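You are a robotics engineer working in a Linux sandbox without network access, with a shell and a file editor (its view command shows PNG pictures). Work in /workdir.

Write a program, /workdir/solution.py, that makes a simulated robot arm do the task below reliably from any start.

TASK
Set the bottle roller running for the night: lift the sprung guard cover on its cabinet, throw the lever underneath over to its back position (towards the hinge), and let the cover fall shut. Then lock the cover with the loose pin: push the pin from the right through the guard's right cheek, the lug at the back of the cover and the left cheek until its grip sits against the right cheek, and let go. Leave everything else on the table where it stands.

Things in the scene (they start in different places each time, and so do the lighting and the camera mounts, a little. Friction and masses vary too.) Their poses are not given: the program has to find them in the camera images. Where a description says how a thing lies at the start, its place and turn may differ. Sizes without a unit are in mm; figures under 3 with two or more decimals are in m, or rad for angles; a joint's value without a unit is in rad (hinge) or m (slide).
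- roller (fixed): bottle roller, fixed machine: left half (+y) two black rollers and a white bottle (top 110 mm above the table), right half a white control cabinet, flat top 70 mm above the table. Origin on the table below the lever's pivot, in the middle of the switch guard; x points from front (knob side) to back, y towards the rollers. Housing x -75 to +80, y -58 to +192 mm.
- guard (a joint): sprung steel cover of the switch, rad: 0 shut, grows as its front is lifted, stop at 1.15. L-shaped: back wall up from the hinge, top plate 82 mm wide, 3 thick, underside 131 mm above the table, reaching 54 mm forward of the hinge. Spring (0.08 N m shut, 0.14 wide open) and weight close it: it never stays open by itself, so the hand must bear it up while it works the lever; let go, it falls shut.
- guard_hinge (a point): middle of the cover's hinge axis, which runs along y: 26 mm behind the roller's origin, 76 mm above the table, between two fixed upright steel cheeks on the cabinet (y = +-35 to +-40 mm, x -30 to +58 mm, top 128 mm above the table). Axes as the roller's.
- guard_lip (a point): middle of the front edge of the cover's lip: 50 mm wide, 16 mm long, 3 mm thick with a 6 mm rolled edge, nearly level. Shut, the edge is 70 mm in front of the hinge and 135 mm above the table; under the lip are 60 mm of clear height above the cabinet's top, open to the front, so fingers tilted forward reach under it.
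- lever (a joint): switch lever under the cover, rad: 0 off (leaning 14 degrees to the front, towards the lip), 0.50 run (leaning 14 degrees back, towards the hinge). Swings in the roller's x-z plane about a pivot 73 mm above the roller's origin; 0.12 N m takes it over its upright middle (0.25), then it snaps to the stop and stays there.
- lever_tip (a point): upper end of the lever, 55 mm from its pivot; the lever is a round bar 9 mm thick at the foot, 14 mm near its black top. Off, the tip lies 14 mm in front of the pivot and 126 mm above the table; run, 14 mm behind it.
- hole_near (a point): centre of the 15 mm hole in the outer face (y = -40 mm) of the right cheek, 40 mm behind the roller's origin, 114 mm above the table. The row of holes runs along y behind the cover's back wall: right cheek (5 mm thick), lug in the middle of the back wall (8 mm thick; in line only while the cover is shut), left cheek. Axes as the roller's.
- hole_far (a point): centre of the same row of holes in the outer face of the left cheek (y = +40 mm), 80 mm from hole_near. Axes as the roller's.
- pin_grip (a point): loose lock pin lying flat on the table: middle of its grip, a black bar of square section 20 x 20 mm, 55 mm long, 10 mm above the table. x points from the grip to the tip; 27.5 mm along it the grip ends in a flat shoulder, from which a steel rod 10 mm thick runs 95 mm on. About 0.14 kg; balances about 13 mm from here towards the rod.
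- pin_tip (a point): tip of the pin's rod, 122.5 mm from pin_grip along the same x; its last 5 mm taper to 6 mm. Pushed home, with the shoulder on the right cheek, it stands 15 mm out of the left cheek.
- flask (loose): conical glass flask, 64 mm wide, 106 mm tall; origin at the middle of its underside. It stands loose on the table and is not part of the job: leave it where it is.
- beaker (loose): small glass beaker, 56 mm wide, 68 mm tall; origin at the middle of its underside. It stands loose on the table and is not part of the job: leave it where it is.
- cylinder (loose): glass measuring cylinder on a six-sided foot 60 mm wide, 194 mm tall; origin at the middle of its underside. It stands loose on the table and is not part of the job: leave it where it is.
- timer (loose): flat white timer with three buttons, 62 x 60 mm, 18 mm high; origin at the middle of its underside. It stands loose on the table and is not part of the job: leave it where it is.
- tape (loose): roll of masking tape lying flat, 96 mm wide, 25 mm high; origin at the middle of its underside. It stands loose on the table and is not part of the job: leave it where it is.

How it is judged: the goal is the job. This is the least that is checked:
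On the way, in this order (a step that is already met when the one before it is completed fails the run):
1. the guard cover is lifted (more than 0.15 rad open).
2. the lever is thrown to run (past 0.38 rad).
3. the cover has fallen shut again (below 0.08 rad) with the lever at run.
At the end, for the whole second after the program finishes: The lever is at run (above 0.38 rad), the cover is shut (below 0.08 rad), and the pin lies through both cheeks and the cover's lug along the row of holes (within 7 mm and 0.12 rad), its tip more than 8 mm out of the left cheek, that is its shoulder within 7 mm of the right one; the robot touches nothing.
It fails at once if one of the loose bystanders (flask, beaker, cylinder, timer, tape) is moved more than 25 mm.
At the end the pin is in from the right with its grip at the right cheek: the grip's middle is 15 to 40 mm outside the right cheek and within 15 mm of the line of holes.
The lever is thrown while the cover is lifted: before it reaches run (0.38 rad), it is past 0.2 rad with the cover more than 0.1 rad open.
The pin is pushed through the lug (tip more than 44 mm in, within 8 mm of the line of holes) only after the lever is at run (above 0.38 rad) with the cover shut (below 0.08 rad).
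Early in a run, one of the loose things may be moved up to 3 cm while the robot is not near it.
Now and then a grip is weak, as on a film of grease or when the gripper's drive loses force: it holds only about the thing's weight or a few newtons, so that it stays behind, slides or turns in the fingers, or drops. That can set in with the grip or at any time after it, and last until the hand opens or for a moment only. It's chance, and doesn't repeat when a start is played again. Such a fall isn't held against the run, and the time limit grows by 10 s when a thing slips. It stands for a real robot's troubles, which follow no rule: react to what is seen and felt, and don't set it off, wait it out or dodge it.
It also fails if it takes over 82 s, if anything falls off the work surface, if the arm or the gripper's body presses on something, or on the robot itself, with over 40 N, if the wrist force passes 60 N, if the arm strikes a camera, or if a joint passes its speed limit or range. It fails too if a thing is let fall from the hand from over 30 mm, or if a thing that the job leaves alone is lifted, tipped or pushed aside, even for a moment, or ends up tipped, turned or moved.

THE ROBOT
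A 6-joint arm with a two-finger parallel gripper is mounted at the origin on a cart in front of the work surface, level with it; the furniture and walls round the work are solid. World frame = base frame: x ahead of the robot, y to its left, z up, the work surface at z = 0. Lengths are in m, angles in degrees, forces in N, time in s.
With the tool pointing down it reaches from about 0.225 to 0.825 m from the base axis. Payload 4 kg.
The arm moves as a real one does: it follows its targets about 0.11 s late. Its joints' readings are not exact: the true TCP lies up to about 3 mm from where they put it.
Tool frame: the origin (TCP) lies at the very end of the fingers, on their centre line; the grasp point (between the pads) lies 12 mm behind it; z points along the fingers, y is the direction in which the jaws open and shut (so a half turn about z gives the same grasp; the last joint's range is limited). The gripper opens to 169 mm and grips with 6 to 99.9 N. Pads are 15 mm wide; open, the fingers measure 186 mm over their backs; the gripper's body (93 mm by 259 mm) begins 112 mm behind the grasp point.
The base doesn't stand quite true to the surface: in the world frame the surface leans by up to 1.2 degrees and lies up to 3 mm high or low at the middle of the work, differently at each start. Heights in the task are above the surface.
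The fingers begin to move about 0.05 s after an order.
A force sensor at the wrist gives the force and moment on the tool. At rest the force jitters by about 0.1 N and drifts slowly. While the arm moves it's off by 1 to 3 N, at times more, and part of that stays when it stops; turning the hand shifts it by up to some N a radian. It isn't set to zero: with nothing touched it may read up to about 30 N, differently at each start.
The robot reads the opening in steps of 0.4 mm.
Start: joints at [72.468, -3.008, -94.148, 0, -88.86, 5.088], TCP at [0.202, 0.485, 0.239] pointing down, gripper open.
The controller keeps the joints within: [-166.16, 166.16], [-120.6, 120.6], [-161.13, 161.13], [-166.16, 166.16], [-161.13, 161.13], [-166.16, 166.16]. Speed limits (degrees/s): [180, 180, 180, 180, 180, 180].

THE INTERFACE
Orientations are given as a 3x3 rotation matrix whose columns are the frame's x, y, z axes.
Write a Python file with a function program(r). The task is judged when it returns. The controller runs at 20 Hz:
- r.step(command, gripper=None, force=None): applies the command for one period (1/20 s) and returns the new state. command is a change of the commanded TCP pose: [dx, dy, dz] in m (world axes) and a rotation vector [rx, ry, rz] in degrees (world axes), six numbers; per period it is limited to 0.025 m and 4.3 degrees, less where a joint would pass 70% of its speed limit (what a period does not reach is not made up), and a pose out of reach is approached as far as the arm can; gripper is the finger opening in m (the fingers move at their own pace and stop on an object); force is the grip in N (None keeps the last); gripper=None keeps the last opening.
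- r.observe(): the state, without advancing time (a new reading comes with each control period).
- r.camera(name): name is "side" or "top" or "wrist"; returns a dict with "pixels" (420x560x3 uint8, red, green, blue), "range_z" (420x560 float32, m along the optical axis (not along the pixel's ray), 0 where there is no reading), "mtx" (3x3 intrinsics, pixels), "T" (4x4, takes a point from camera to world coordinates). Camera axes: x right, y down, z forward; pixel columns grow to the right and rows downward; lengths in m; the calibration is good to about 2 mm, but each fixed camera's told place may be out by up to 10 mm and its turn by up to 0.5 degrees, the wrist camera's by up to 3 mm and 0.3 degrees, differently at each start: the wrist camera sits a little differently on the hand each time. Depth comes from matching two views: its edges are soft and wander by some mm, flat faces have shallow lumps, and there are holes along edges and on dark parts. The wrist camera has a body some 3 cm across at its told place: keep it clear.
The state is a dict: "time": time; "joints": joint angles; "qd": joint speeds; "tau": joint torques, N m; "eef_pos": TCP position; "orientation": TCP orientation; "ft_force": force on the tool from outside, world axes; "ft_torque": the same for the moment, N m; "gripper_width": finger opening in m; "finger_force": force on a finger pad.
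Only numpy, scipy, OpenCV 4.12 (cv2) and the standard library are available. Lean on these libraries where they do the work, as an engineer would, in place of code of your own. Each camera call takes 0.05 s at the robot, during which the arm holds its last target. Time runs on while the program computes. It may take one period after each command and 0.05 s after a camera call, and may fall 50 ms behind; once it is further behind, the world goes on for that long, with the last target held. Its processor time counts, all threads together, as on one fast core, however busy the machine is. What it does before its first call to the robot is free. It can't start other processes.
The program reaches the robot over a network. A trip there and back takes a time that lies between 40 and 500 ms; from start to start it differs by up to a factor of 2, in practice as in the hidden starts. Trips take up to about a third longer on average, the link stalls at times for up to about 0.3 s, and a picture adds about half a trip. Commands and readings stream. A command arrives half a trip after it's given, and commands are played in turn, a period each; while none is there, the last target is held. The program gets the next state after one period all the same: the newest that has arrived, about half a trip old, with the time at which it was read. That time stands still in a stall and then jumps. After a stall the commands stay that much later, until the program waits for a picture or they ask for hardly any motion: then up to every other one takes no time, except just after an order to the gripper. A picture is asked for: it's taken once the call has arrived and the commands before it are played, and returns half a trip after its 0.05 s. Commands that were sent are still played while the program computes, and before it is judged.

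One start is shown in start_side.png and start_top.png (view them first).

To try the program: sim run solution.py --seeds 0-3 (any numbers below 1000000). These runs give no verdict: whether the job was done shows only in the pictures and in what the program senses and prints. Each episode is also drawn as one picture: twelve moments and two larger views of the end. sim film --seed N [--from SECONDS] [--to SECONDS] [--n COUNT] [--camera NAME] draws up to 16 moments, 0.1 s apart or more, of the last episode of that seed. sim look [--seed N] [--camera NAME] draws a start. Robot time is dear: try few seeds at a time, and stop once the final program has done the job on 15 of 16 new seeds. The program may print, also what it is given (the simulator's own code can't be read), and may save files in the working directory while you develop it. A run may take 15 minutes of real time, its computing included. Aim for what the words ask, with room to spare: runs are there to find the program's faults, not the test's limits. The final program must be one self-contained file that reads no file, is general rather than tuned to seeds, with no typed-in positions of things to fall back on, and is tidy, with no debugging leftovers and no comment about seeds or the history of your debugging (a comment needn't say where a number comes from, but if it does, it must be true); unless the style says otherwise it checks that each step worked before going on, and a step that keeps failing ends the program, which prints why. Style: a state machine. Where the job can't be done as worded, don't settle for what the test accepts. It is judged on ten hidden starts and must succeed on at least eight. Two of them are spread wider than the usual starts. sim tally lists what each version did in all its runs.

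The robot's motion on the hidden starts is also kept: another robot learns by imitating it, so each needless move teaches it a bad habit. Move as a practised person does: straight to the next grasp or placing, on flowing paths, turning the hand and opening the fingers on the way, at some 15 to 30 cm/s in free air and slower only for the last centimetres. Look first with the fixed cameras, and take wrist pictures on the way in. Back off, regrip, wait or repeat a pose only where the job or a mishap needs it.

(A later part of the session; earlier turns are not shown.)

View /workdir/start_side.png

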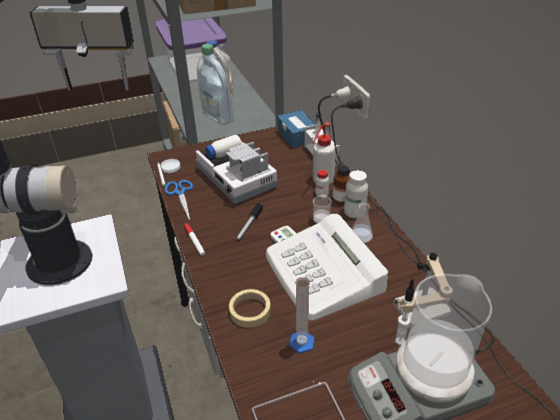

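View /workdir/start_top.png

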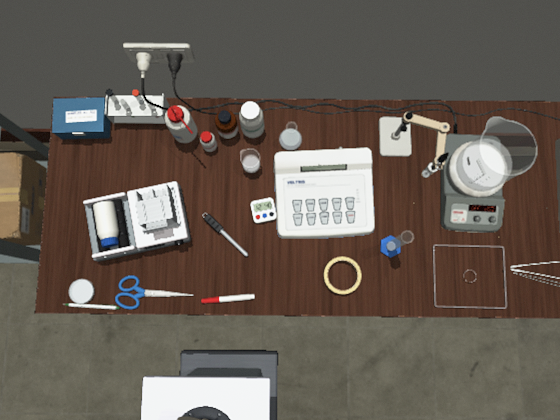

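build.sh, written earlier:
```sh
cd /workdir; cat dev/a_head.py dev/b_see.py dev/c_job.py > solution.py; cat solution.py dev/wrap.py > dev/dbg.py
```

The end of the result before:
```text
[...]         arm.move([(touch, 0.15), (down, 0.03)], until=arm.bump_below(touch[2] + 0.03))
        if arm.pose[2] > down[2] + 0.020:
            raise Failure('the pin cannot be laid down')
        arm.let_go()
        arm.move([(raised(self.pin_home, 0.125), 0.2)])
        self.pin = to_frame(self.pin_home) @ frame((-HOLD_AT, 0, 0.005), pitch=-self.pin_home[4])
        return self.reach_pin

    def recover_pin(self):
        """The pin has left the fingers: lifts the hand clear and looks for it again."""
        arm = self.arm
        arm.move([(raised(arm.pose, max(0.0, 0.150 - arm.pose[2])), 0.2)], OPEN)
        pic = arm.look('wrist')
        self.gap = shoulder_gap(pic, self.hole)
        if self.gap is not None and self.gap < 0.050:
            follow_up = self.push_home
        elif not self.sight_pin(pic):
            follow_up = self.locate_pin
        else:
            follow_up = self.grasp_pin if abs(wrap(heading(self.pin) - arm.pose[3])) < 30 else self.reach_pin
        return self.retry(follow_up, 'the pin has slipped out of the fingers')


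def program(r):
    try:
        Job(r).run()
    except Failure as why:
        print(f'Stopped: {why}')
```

```bash
cd /workdir; python3 - <<'E'
import pickle,solution as S,numpy as np
from solution import *
pm=S.pin_match;res=[]
for s in range(20):
    d=pickle.load(open(f'data/F{s}.pkl','rb'));o=[]
    for n,hi in(('top',.17),('side',.035)):
        pic=Picture(d[n]);tb=find_table(pic);pin=find_pin(pic,tb,.035);q=pic.cloud(pin);pic.mask(ndimage.maximum_filter(pic.valid&(abs(q[...,0])<.04)&(abs(q[...,1])<.02),9));sc=[0]
        def f(*a):
            m=pm(*a);sc.append(round(float(m.max()),2));return m
        S.pin_match=f;find_pin(pic,tb,hi);S.pin_match=pm;o.append(max(sc))
    res.append(o)
print(res)
log,pics,snaps,c2h=pickle.load(open('data/R1.pkl','rb'))
for p,sn in zip([p for p in pics if p[0]=='reach_pin'],[x[1] for x in snaps if x[0]=='reach_pin']):
    pic=Picture(p[2]);q=pic.cloud(sn['pin'])[pic.valid];tb=find_table(pic)
    print([round(float(np.median(q[(abs(q[:,0]-x)<.01)&(abs(q[:,1]-y)<.003),2]))*1e3,1) for x,y in((0,0),(.05,0),(.1,0),(0,-.04),(.06,.03))],tb[:3,2:].T.round(4))
L=[l[1] for l in log if l[0]=='carry_pin'];print([(round(l['gripper_width']*1e3,1),round(l['finger_force'])) for l in L[-90::6]])
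E
```

```text
[[0.6, 0], [0.62, 0], [0.63, 0], [0.56, 0], [0.64, 0], [0.64, 0.27], [0.55, 0.52], [0.64, 0.21], [0.64, 0], [0.63, 0.66], [0.47, 0.33], [0.59, 0.33], [0.64, 0.31], [0.57, 0], [0.51, 0], [0.69, 0.17], [0.58, 0.28], [0.57, 0], [0.59, 0], [0.63, 0]]
[9.7, 3.7, 4.2, -9.5, -10.1] [[ 0.0163 -0.0024  0.9999]
 [ 0.      0.      0.0106]]
[9.9, 4.2, 3.6, -9.9, -10.1] [[0.0176 0.0015 0.9998]
 [0.     0.     0.0098]]
[(19.9, 17), (19.9, 17), (19.9, 17), (19.9, 17), (19.9, 17), (19.9, 17), (19.9, 17), (19.9, 17), (19.9, 17), (19.9, 17), (19.9, 17), (19.9, 17), (19.9, 17), (19.9, 17), (19.9, 17)]
```

```bash
cd /workdir; PYTHONPATH=dev python3 - <<'E'
from sub import sub
sub('dev/b_see.py',("best = (0.65, None)","best = (0.65 if limit == BLACK else 0.8, None)"))
sub('dev/c_job.py',
(("        down[4] = np.clip(-droop","        if arm.move(route(arm.pose, over"),'''        down[4] = np.clip(-droop, -35, 30)
        if clearance(down, self.obstacles, HAND_BOXES)[0] < 0.010:
            down[4] = self.pin_home[4]
        down = turned_into_range(down)
        hanging = -apply(frame(pitch=down[4]) @ self.held, [(TIP, 0, 0), (-SHOULDER, 0, 0)])[:, 2].min()
        over, touch = (raised(down, max(hanging, 0) + height) for height in (0.110, 0.015))
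'''),
("# The jaws turn the pin into line with them.","# Until it is measured, the pin is taken to lie in line with the jaws."),
("until=lambda: False, blend=0.4):","until=lambda: False):"),("trajectory(self.pose, legs, blend)","trajectory(self.pose, legs)"),
('"""Measures the rod and the guard in the same picture, so that the camera\'s errors cancel."""','"""Measures the rod and the guard in the same picture, so that errors of the camera\'s mount cancel."""'),
)
E
sh dev/build.sh; sed -n '1,/- planning/p' solution.py; awk 'length>120' solution.py; sim run solution.py --seeds 100-107
```

```text
"""Start the bottle roller and lock its guard with the pin.

The nearly shut fingers, tilted forward, scoop the cover up and push the lever over in one stroke.
The pin is then gripped near its balance point with its rod in front of the wrist camera, so that
one picture shows both the rod and the guard before it is pushed home.

Lengths are in metres, angles in degrees, forces in newtons.  Frames are 4x4 matrices.
A pose is [x, y, z, yaw, pitch, roll] of the hand, with all angles zero when it points straight down.
"""
import cv2
import numpy as np
from scipy import ndimage, stats
from scipy.spatial.transform import Rotation

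cv2.setNumThreads(1)

# Arm
PERIOD = 0.05
START_JOINTS = np.array([72.468, -3.008, -94.148, 0.0, -88.86, 5.088])
JOINT_RANGE = np.array([166.16, 120.6, 161.13, 166.16, 161.13, 166.16]) - 1.5
SHOULDER_Z, SHOULDER_Y, UPPER_ARM, FOREARM, WRIST_Y, HAND = 0.2342, 0.006, 0.4069, 0.5444, -0.0526, 0.3912
FAST, TURN_RATE, JOINT_RATE = 0.28, 80.0, 110.0
HAND_DOWN = np.diag([1.0, -1.0, -1.0, 1.0])
SENSOR_TO_TIP = 0.24
OPEN, NEARLY_SHUT, GRIP_FORCE = 0.038, 0.003, 17.0

# Boxes (x from, x to, y from, y to, lowest z) round the hand, with z up from the finger tips
FINGER_BOXES = [(-0.008, 0.008, -0.029, 0.029, 0.0), (-0.010, 0.010, -0.043, 0.043, 0.045)]
BODY_BOXES = [(-0.030, 0.030, -0.085, 0.085, 0.100), (-0.047, 0.047, -0.130, 0.130, 0.124),
              (0.047, 0.100, 0.003, 0.041, 0.205)]
HAND_BOXES = FINGER_BOXES + BODY_BOXES
MARGIN = 0.025

# Roller, in its own frame
COVER_TOP = 0.134
HOLE = np.array([0.040, -0.040, 0.114])

# Pin, along its own x
SHOULDER, TIP, HOLD_AT = 0.0275, 0.1225, 0.012
ROD = TIP - SHOULDER

CYLINDER_TOP = 0.195
BLACK, BLACK_IN_GLARE = 85, 125


class Failure(Exception):
    """The job cannot be carried on."""


# ---------------------------------------------------------------- frames and kinematics

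def frame(pos=(0, 0, 0), yaw=0.0, pitch=0.0, roll=0.0):
    T = np.eye(4)
    T[:3, :3] = Rotation.from_euler('ZYX', [yaw, pitch, roll], degrees=True).as_matrix()
    T[:3, 3] = pos
    return T


def apply(T, points):
    return np.asarray(points) @ T[:3, :3].T + T[:3, 3]


def inverse(T):
    return np.linalg.inv(T)


def heading(T):
    return np.degrees(np.arctan2(T[1, 0], T[0, 0]))


def wrap(angle):
    return (angle + 180.0) % 360.0 - 180.0


def forward_kinematics(q):
    T = (frame(yaw=q[0]) @ frame((0, SHOULDER_Y, SHOULDER_Z), pitch=q[1])
         @ frame((0, 0, UPPER_ARM), pitch=-q[2]) @ frame(yaw=q[3])
         @ frame((0, WRIST_Y, FOREARM), pitch=-q[4]))
    return T @ frame((0, 0, HAND), yaw=q[5] + 180.0) @ HAND_DOWN


def to_pose(T):
    """The pose of a hand frame (z up along the fingers), with the yaw that the last joint reaches it by."""
    pose = np.r_[T[:3, 3], Rotation.from_matrix(T[:3, :3]).as_euler('ZYX', degrees=True)]
    pose[3] += 360.0 * np.round(joints_for(pose)[0, 5] / 360.0)
    return pose


def orientations(poses):
    return Rotation.from_euler('ZYX', poses[..., 3:], degrees=True).as_matrix() @ HAND_DOWN[:3, :3]


def to_frame(pose):
    return frame(pose[:3], *pose[3:])


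def joints_for(poses):
    """Elbow-up inverse kinematics of poses; the last joint follows the unwrapped yaw."""
    poses = np.atleast_2d(poses)
    R = orientations(poses)
    wrist = poses[:, :3] - HAND * R[:, :, 2]
    flange = Rotation.from_matrix(R * [-1, -1, 1])
    centre = wrist
    for _ in range(5):
        x, y, h = (centre - [0, 0, SHOULDER_Z]).T
        reach = np.sqrt(np.maximum(x * x + y * y - SHOULDER_Y ** 2, 1e-9))
        q1 = np.arctan2(y, x) - np.arctan2(SHOULDER_Y, reach)
        bend = np.arccos(np.clip((reach ** 2 + h * h - UPPER_ARM ** 2 - FOREARM ** 2)
                                 / (2 * UPPER_ARM * FOREARM), -1, 1))
        q2 = np.arctan2(reach, h) - np.arctan2(FOREARM * np.sin(bend), UPPER_ARM + FOREARM * np.cos(bend))
        forearm = Rotation.from_euler('ZY', np.c_[q1, q2 + bend])
        q4, q5, q6 = (forearm.inv() * flange).as_euler('ZYZ').T
        centre = wrist - WRIST_Y * forearm.apply(np.c_[-np.sin(q4), np.cos(q4), 0 * q4])
    q = np.degrees(np.c_[q1, q2, -bend, q4, -q5, q6])
    rough = q[:, 0] - poses[:, 3]
    q[:, 5] = rough + wrap(q[:, 5] - rough)
    return q


def turned_into_range(pose):
    """The pose with its yaw eased, if need be, to what the last joint can do."""
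    pose = pose.copy()
    for _ in range(2):
        q6 = joints_for(pose)[0, 5]
        pose[3] += q6 - np.clip(q6, 1.5 - JOINT_RANGE[5], JOINT_RANGE[5] - 1.5)
    return pose


def within_range(poses):
    q = joints_for(poses)
    return (np.abs(q) < JOINT_RANGE).all(axis=1) & (q[:, 2] < -15.0)


def trajectory(start, legs, blend=0.4):
    """One pose per period along straight legs (pose, speed), with corners and ends rounded off."""
    times, poses = [0.0], [start]
    for goal, speed in legs:
        part = np.linspace(poses[-1], goal, 13)
        if not within_range(part[1:]).all():
            raise Failure('a move would leave the range of the arm')
        R = Rotation.from_matrix(orientations(part))
        dt = np.max([np.linalg.norm(np.diff(part[:, :3], axis=0), axis=1) / speed,
                     np.degrees((R[1:] * R[:-1].inv()).magnitude()) / TURN_RATE,
                     np.abs(np.diff(joints_for(part), axis=0)).max(axis=1) / JOINT_RATE], axis=0)
        times += list(times[-1] + np.cumsum(dt + 1e-6))
        poses += list(part[1:])
    window = np.hanning(int(blend / PERIOD) + 3)[1:-1]
    margin = len(window) - 1
    t = np.arange(1 - margin, np.ceil(times[-1] / PERIOD) + margin + 1) * PERIOD
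    return np.column_stack([np.convolve(np.interp(t, times, column), window / window.sum(), 'valid')
                            for column in np.transpose(poses)])


# ---------------------------------------------------------------- seeing

class Picture:
    """A colour and depth picture with its points in the world frame."""

    def __init__(self, shot):
        self.rgb = shot['pixels'].astype(np.float32)
        self.K, self.T = np.asarray(shot['mtx']), np.asarray(shot['T'])
        self.depth = shot['range_z']
        self.valid = self.depth > 0
        self.masked = np.zeros_like(self.valid)
        v, u = np.indices(self.depth.shape, dtype=np.float32)
        self.rays = np.dstack([(u - self.K[0, 2]) / self.K[0, 0], (v - self.K[1, 2]) / self.K[1, 1],
                               np.ones_like(u)]).astype(np.float32)

    def mask(self, pixels):
        """Leaves the pixels out of what is searched."""
        self.masked |= pixels
        self.valid &= ~pixels

    def cloud(self, ref):
        """The point of every pixel in the frame ref."""
        return cv2.transform(self.rays * self.depth[..., None], (inverse(ref) @ self.T)[:3])

    def sample(self, ref, points, image=None):
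        """Colours (or the values of image) seen at points of the frame ref; zero outside the picture."""
        p = apply(inverse(self.T) @ ref, points) @ self.K.T
        uv = (p[..., :2] / p[..., 2:]).astype(np.float32)
        image = self.rgb if image is None else image
        values = cv2.remap(image, uv.reshape(-1, uv.shape[-2], 2), None, cv2.INTER_LINEAR)
        return values.reshape(uv.shape[:-1] + image.shape[2:])


def grid(xs, ys, z=0.0):
    X, Y = np.meshgrid(xs, ys, indexing='ij')
    return np.dstack([X, Y, np.full_like(X, z)])


def robust_fit(A, b, tolerances):
    """Least squares over ever closer inliers; returns the solution and the inliers."""
    keep = np.ones(len(b), bool)
    for tolerance in tolerances:
        x = np.linalg.lstsq(A[keep], b[keep], rcond=None)[0]
        keep = np.abs(A @ x - b) < tolerance
    return x, keep


def find_table(pic):
    """The frame that lies in the work surface and is nearest to the world frame."""
    p = pic.cloud(np.eye(4))[pic.valid][::11].astype(float)
    p = p[(np.abs(p[:, 2]) < 0.025) & (np.hypot(p[:, 0], p[:, 1]) > 0.33)]
    if len(p) < 300:
        raise Failure('the work surface is not in view')
    (a, b, c), _ = robust_fit(np.c_[p[:, :2], np.ones(len(p))], p[:, 2], (0.008, 0.005, 0.003, 0.003, 0.003))
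    return frame((0, 0, c), pitch=-np.degrees(a), roll=np.degrees(b))


CELL, MAP_CORNER, MAP_SHAPE = 0.005, np.array([0.2, -0.75]), (140, 260)


def height_map(points):
    """The highest of the points (table frame) in each cell of the work area."""
    cells = np.round((points[:, :2] - MAP_CORNER) / CELL).astype(int)
    keep = ((cells >= 0) & (cells < MAP_SHAPE)).all(axis=1) & (points[:, 2] > 0)
    heights = np.zeros(MAP_SHAPE, np.float32)
    np.maximum.at(heights, tuple(cells[keep].T), points[keep, 2].astype(np.float32))
    return heights


def tops(points, lowest):
    """The upper surface of whatever stands higher than lowest, and the flanks of tall things below it."""
    heights = height_map(points)
    # Depth wears down the thin top of the measuring cylinder, so anything tall is given at least its height.
    tall = ndimage.maximum_filter(heights > 0.150, 3) & (heights > 0.10)
    heights[tall] = np.maximum(heights[tall], CYLINDER_TOP)
    cells = np.argwhere(heights > lowest)
    top = np.c_[MAP_CORNER + cells * CELL, heights[tuple(cells.T)]]
    return np.vstack([top] + [top[top[:, 2] > 0.085 + down] - [0, 0, down] for down in (0.025, 0.050, 0.075, 0.100)])


def hand_pixels(pic, hand, rim):
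    """The pixels that show the gripper, and those within rim pixels of them."""
    p = pic.cloud(hand)
    x, y = np.abs(p[..., 0]), np.abs(p[..., 1])
    fingers = (x < 0.03) & (y < 0.06) & (p[..., 2] > -0.02)
    body = (x < 0.11) & (y < 0.15) & (p[..., 2] > 0.085)
    return ndimage.maximum_filter(pic.valid & (fingers | body), 2 * rim + 1)


def roller_heights(x, y):
    """Rough height of the roller above points of its own x-y plane."""
    z = np.zeros_like(x)
    for x0, x1, y0, y1, height in ((-0.075, 0.080, -0.058, 0.192, 0.068), (-0.055, 0.060, 0.105, 0.160, 0.104),
                                   (-0.028, 0.034, -0.041, 0.041, COVER_TOP), (-0.046, 0, -0.025, 0.025, COVER_TOP)):
        z[(x > x0) & (x < x1) & (y > y0) & (y < y1)] = height
    return z


def find_roller(pic, table):
    """The roller's frame, to about a centimetre, by matching its shape to the height map."""
    seen = np.minimum(cv2.medianBlur(height_map(pic.cloud(table)[pic.valid]), 3), 0.15)
    offsets = grid(np.arange(-30, 31) * CELL, np.arange(-24, 47) * CELL)

    def match(image, yaw, stride):
        x, y, _ = np.moveaxis(apply(frame(yaw=-yaw), offsets[::stride, ::stride]), -1, 0)
        mask = ((np.abs(x - 0.002) < 0.095) & (np.abs(y - 0.067) < 0.143)).astype(np.float32)
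        errors = cv2.matchTemplate(image[::stride, ::stride].copy(), roller_heights(x, y).astype(np.float32),
                                   cv2.TM_SQDIFF, mask=mask)
        error, _, (j, i), _ = cv2.minMaxLoc(errors / mask.sum())
        return error, yaw, i * stride, j * stride

    _, rough_yaw, i, j = min(match(seen, yaw, 2) for yaw in range(-42, 43, 6))
    i0, j0 = max(i - 4, 0), max(j - 4, 0)
    window = seen[i0:i + offsets.shape[0] + 4, j0:j + offsets.shape[1] + 4]
    error, yaw, i, j = min(match(window, rough_yaw + turn, 1) for turn in range(-6, 7, 2))
    if error > 0.028 ** 2:
        raise Failure('the roller is not in view')
    return table @ frame(np.r_[MAP_CORNER + np.array([i0 + i, j0 + j]) * CELL - offsets[0, 0, :2], 0], yaw)


# Straight edges of the guard: (axis across the edge, place on that axis, from, to, height).
GUARD_EDGES = ([(0, 0.030, s * 0.007, s * 0.033, COVER_TOP) for s in (1, -1)]
               + [(0, -0.028, s * 0.028, s * 0.040, COVER_TOP) for s in (1, -1)]
               + [(0, -0.0455, -0.023, 0.023, 0.1355)]
               + [(1, s * 0.041, -0.026, 0.028, COVER_TOP) for s in (1, -1)]
               + [(1, s * 0.025, -0.044, -0.030, 0.1355) for s in (1, -1)]
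               + [(1, s * y, 0.033, 0.055, 0.128) for s in (1, -1) for y in (0.035, 0.040)])
# The cabinet's edges are long but rounded: they tell the heading, not the place.
CABINET_EDGES = [(0, -0.072, -0.048, 0.064, 0.069), (1, -0.056, -0.062, 0.068, 0.069), (1, 0.073, -0.062, 0.068, 0.069)]


def cover_plane(pic, roller):
    """Height above the shut position and slope (rad) of the cover's top plate, or None if it isn't seen."""
    p = pic.cloud(roller)[pic.valid]
    p = p[(np.abs(p[:, 0]) < 0.022) & (np.abs(p[:, 1]) < 0.034) & (np.abs(p[:, 2] - COVER_TOP - 0.003) < 0.015)]
    if len(p) < 300:
        return None
    p = p[np.abs(p[:, 2] - np.median(p[:, 2])) < 0.006]
    (height, slope), _ = robust_fit(np.c_[np.ones(len(p)), p[:, 0]], p[:, 2], (0.004, 0.002, 0.002))
    return height - COVER_TOP, -slope


def cover_is_shut(pic, roller):
    plane = cover_plane(pic, roller)
    return plane is not None and abs(plane[0]) < 0.007 and abs(plane[1]) < 0.06


def cover_by_depth(pic, roller, turns):
    """The roller's frame from the outline and height of the shut cover, or None if that isn't seen."""
    plane = cover_plane(pic, roller)
    if plane is None:
        return None
    roller = roller @ frame((0, 0, plane[0]))
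    level = np.abs(pic.cloud(roller)[..., 2] - COVER_TOP - 0.0005) < 0.004
    votes = np.where(level, 1, -1).astype(np.float32) * pic.valid
    steps = np.arange(-78, 79, 1.5) * 0.001
    x, y, _ = np.moveaxis(grid(steps[17:-17], steps[17:-17]), -1, 0)
    shape = (((np.abs(x - 0.001) < 0.0285) & (np.abs(y) < 0.041))
             | ((np.abs(x + 0.030) < 0.0155) & (np.abs(y) < 0.025))).astype(np.float32)
    best = (-np.inf,)
    for yaw in turns:
        seen = pic.sample(roller @ frame(yaw=yaw), grid(steps, steps, COVER_TOP), votes)
        _, match, _, (j, i) = cv2.minMaxLoc(cv2.matchTemplate(seen, shape, cv2.TM_CCORR))
        best = max(best, (match / max(seen[seen > 0].sum(), 1.0), yaw, i, j))
    match, yaw, i, j = best
    return roller @ frame(yaw=yaw) @ frame((steps[i + 35], steps[j + 35], 0)) if match > 0.75 else None


def refine_roller(pic, roller, heading_known=False):
    """The roller's frame from a wrist picture: height from depth, place and heading from colour edges."""
    roller = cover_by_depth(pic, roller, [0.0] if heading_known else np.arange(-7.5, 7.6, 1.5))
    if roller is None:
        return None
    step = 0.00025
    across, shifts = np.arange(-48, 49) * step, np.arange(-12, 13)
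    yaws = np.arange(-1.0, 1.01, 0.1) if heading_known else np.arange(-4.0, 4.01, 0.1)
    brightness = np.log(cv2.cvtColor(pic.rgb, cv2.COLOR_RGB2GRAY) + 10.0)

    def evidence(axis, place, lo, hi, height):
        along = np.linspace(lo, hi, int(abs(hi - lo) / 0.0015))
        points = grid(along, place + across, height)
        profile = pic.sample(roller, points if axis else points[..., [1, 0, 2]], brightness)
        slope = np.sqrt(np.abs(ndimage.gaussian_filter(profile, (1.0, 2.0), order=(0, 1))))
        slope *= ndimage.minimum_filter(profile > 2.0, (7, 21))
        swing = np.round(np.radians(yaws)[:, None] * along * (1 if axis else -1) / step).astype(int)
        index = np.clip(48 + swing[:, None, :] + shifts[:, None], 0, 96)
        return slope[np.arange(len(along)), index].sum(axis=2)

    scores = [sum(evidence(*edge) for edge in GUARD_EDGES if edge[0] == axis) for axis in (0, 1)]
    total = sum(s.max(axis=1) for s in scores + [evidence(*edge) for edge in CABINET_EDGES])
    k = np.argmax(ndimage.gaussian_filter1d(total, 2.0))
    return roller @ frame([shifts[s[k].argmax()] * step for s in scores] + [0], yaws[k])


def brightest(rgb):
    return np.maximum(np.maximum(rgb[..., 0], rgb[..., 1]), rgb[..., 2])


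def colourless(rgb):
    """True for black, grey and white, false for the brown table even in shadow."""
    high, low = brightest(rgb), -brightest(-rgb)
    return (high - low < 0.16 * high + 2.0) & (high > 0)


def blackish(rgb, limit):
    return colourless(rgb) & (brightest(rgb) < limit)


def pin_match(pic, ref, centres, yaws, limit):
    """How well a black grip with a steel rod shows at each centre and heading of the frame ref, 0 to 1."""
    grip = grid(np.linspace(-0.021, 0.021, 6), [-0.005, 0.005]).reshape(-1, 3)
    rod = grid(np.r_[np.linspace(0.037, 0.113, 10), 0.137], [0.0, -0.011, 0.011]).reshape(-1, 3)
    model = np.vstack([grip, rod]) @ Rotation.from_euler('z', yaws[:, None], degrees=True).as_matrix().swapaxes(1, 2)
    rgb = pic.sample(ref, centres[:, None, None] + model)
    rod = rgb[:, :, len(grip):].reshape(len(centres), len(yaws), -1, 3, 3)
    blue = np.log(rod[..., 2] + 10.0)
    left, right = blue[..., 0] - blue[..., 1], blue[..., 0] - blue[..., 2]
    ridge = np.clip(np.minimum(np.abs(left), np.abs(right)) / 0.3, 0, 1) * (left * right > 0)
    ridge *= colourless(rod[..., 0, :]) & (rod[..., 0, 2] > 50) & (rod[..., 2].min(axis=-1) > 0)
    return blackish(rgb[:, :, :len(grip)], limit).mean(axis=2) * (ridge[..., :-1].mean(axis=2) - 0.2 * ridge[..., -1])


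def refine_pin(pic, pin, reach):
    """Lines a pin frame up, within its own x-y plane, with the rod's edges and foot; None if they aren't seen."""
    step = 0.00025
    xs, ys = np.arange(0.036, 0.1141, 0.002), np.arange(-reach - 0.005, reach + 0.0051, step)
    slope = ndimage.gaussian_filter(np.log(pic.sample(pin, grid(xs, ys))[..., 2] + 10.0), (0.7, 2.5), order=(0, 1))
    both_edges = np.maximum(-slope[:, :-40] * slope[:, 40:], 0) ** 0.35
    ends = np.arange(both_edges.shape[1])
    lines = np.round(np.linspace(*np.meshgrid(ends, ends, indexing='ij'), len(xs), axis=-1)).astype(int)
    support = ndimage.gaussian_filter(both_edges[np.arange(len(xs)), lines].mean(axis=2), 1.0)
    if support.max() < 0.02:
        return None
    first, last = ys[20:][list(np.unravel_index(support.argmax(), support.shape))]
    turn = (last - first) / (xs[-1] - xs[0])
    pin = pin @ frame((0, first - turn * xs[0], 0), np.degrees(turn))
    xs = SHOULDER + np.arange(-0.016, 0.0201, step)
    line = pic.sample(pin, grid(xs, [-0.002, 0.0, 0.002]))[..., 2].mean(axis=1)
    shoulder = xs[ndimage.gaussian_filter1d(np.log(line + 10.0), 4.0, order=1).argmax()]
    # The step from black to steel lies above the axis: on the grip's edge from behind, on the rod from the front.
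    eye = apply(inverse(pin), pic.T[:3, 3])
    slant = (eye[0] - shoulder) / eye[2]
    return pin @ frame((shoulder + slant * (0.006 if slant > 0 else 0.010) - SHOULDER, 0, 0))


def find_pin(pic, table, highest, limit=BLACK):
    """The frame of the pin where it lies, with its grip's top below highest; None if it isn't seen."""
    p = pic.cloud(table)
    black = blackish(pic.rgb, limit) & ~pic.masked
    black = cv2.morphologyEx(black.astype(np.uint8), cv2.MORPH_OPEN, np.ones((3, 3), np.uint8))
    _, labels, boxes, middles = cv2.connectedComponentsWithStats(black)
    eye = inverse(table) @ pic.T
    best = (0.65 if limit == BLACK else 0.8, None)
    for k in np.flatnonzero(boxes[1:, 4] > 40) + 1:
        u, v, w, h, area = boxes[k]
        box = np.s_[v:v + h, u:u + w]
        inside = (labels[box] == k) & pic.valid[box]
        if inside.sum() < 10:
            continue
        top = np.median(p[box][inside, 2])
        size = area * (np.median(pic.depth[box][inside]) / pic.K[0, 0]) ** 2
        if not (-0.005 < top < highest and 0.0004 < size < 0.003):
            continue
        ray = eye[:3, :3] @ np.linalg.solve(pic.K, np.r_[middles[k], 1.0])
        centre = eye[:3, 3] + ray * ((0.010 if top < 0.026 else top - 0.008) - eye[2, 3]) / ray[2]
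        if not 0.25 < np.hypot(*centre[:2]) < 0.82:
            continue
        centres = centre + grid([-0.003, 0, 0.003], [-0.003, 0, 0.003]).reshape(-1, 3)
        yaws = np.arange(-180.0, 180.0, 2.5)
        match = pin_match(pic, table, centres, yaws, limit)
        i, j = np.unravel_index(match.argmax(), match.shape)
        if match[i, j] > best[0]:
            best = (match[i, j], table @ frame(centres[i], yaws[j]))
    if best[1] is not None:
        return refine_pin(pic, best[1], 0.007)
    return find_pin(pic, table, highest, BLACK_IN_GLARE) if limit == BLACK else None


def held_pin(pic, hand):
    """The pin's frame within the hand frame, from the rod's ridge in the depth picture; None if it isn't seen."""
    depth = np.where(pic.valid, pic.depth, 1.0).astype(np.float32)
    ridge = cv2.morphologyEx(depth, cv2.MORPH_BLACKHAT, np.ones((1, 45), np.uint8)) > 0.010
    p = pic.cloud(hand)
    reach = np.hypot(p[..., 0], p[..., 2] - 0.005)
    rod = (pic.valid & ridge & (p[..., 0] > 0.016) & (reach > 0.036) & (reach < 0.104)
           & (np.abs(p[..., 1]) < 0.010 + 0.3 * p[..., 0]) & (p[..., 2] < 0.08))
    rows = np.flatnonzero(rod.sum(axis=1) >= 5)
    if len(rows) < 30:
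        return None
    depth = np.where(rod, depth, np.inf)[rows]
    crest = (depth < np.partition(depth, 2, axis=1)[:, 2:3] + 0.0015)[..., None]
    x, y, z = ((p[rows] * crest).sum(axis=1) / crest.sum(axis=1)).T
    rise, z0 = stats.siegelslopes(z, x)
    veer, y0 = stats.siegelslopes(y, x)
    on_line = np.abs(z - z0 - rise * x) < 0.002 * np.hypot(1, rise)
    if on_line.sum() < 25:
        return None
    rise, z0 = np.polyfit(x[on_line], z[on_line], 1)
    pitch = -np.degrees(np.arctan(rise))
    pin = frame((0, y0, z0), pitch=pitch) @ frame((0, 0, -0.0047), np.degrees(veer / np.hypot(1, rise)))
    pad = apply(inverse(pin), (0, 0, 0.005))
    if np.hypot(pad[1], pad[2]) > 0.025:
        return None
    pin = refine_pin(pic, hand @ pin @ frame((pad[0] - HOLD_AT, 0, 0)), 0.004)
    return None if pin is None else inverse(hand) @ pin


def shoulder_gap(pic, hole):
    """How far the shoulder of the pin in the holes is from the cheek; None if no pin is seen in them.

    Told by the tip's depth outline beyond the far cheek and by where the black grip begins.
    The frame hole lies in the near hole, with x along the row.
    """
    p = pic.cloud(hole)[pic.valid]
    rod = np.sort(p[(np.abs(p[:, 1]) < 0.006) & (np.abs(p[:, 2] - 0.003) < 0.007) & (p[:, 0] < ROD + 0.010), 0])
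    if np.count_nonzero(np.abs(rod - 0.020) < 0.009) < 60:
        return None
    found = [ROD - 0.001 - rod[-5]] if rod[-5] > ROD - 0.009 else []
    # Seen from beyond it, the cheek's top hides a little of the grip.
    eye = apply(inverse(hole), pic.T[:3, 3])
    hidden = 0.001 + max(eye[0], 0.0) / eye[2] * 0.006
    gaps = np.arange(-0.004, 0.060, 0.0005)
    strip = pic.sample(hole, grid(-gaps, [-0.003, 0.0, 0.003], 0.008))
    for limit in (BLACK, BLACK_IN_GLARE):
        grip = np.flatnonzero(np.convolve(blackish(strip, limit).sum(axis=1) >= 2, np.ones(20), 'valid') == 20)
        if len(grip):
            found.append(gaps[grip[0]] - hidden)
            break
    return min(found, default=None)


# ---------------------------------------------------------------- planning
seed 100: ran (18.77 s, 0.19 s of it while the program computed)
  peaks (forces smoothed over 0.04 s; joint_speed as a share of its limit): {'wrist_N': 6.71, 'joint_speed': 0.62}
  printed:
    The lever is at run and the cover is shut and locked.
seed 101: ran (19.51 s, 0.37 s of it while the program computed)
  peaks (forces smoothed over 0.04 s; joint_speed as a share of its limit): {'wrist_N': 6.77, 'joint_speed': 0.61}
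  printed:
    The lever is at run and the cover is shut and locked.
seed 102: ran (20.02 s, 0.29 s of it while the program computed)
  peaks (forces smoothed over 0.04 s; joint_speed as a share of its limit): {'wrist_N': 6.74, 'joint_speed': 0.62}
  printed:
    The lever is at run and the cover is shut and locked.
seed 103: ran (19.81 s, 0.37 s of it while the program computed)
  peaks (forces smoothed over 0.04 s; joint_speed as a share of its limit): {'wrist_N': 6.41, 'joint_speed': 0.6}
  printed:
    The lever is at run and the cover is shut and locked.
seed 104: ran (19.68 s, 0.35 s of it while the program computed)
  peaks (forces smoothed over 0.04 s; joint_speed as a share of its limit): {'wrist_N': 7.15, 'joint_speed': 0.62}
  printed:
    The lever is at run and the cover is shut and locked.
seed 105: ran (21.71 s, 0.44 s of it while the program computed)
  peaks (forces smoothed over 0.04 s; joint_speed as a share of its limit): {'wrist_N': 8.2, 'joint_speed': 0.61}
  printed:
    The lever is at run and the cover is shut and locked.
seed 106: ran (18.82 s, 0.28 s of it while the program computed)
  peaks (forces smoothed over 0.04 s; joint_speed as a share of its limit): {'wrist_N': 6.8, 'joint_speed': 0.62}
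  printed:
    The lever is at run and the cover is shut and locked.
seed 107: ran (20.2 s, 0.28 s of it while the program computed)
  peaks (forces smoothed over 0.04 s; joint_speed as a share of its limit): {'wrist_N': 8.1, 'joint_speed': 0.61}
  printed:
    The lever is at run and the cover is shut and locked.
seed 100 drawn, picture: /workdir/pics/film_51_100.png
seed 101 drawn, picture: /workdir/pics/film_51_101.png
seed 102 drawn, picture: /workdir/pics/film_51_102.png
seed 103 drawn, picture: /workdir/pics/film_51_103.png
seed 104 drawn, picture: /workdir/pics/film_51_104.png
seed 105 drawn, picture: /workdir/pics/film_51_105.png
seed 106 drawn, picture: /workdir/pics/film_51_106.png
seed 107 drawn, picture: /workdir/pics/film_51_107.png
8 run
```

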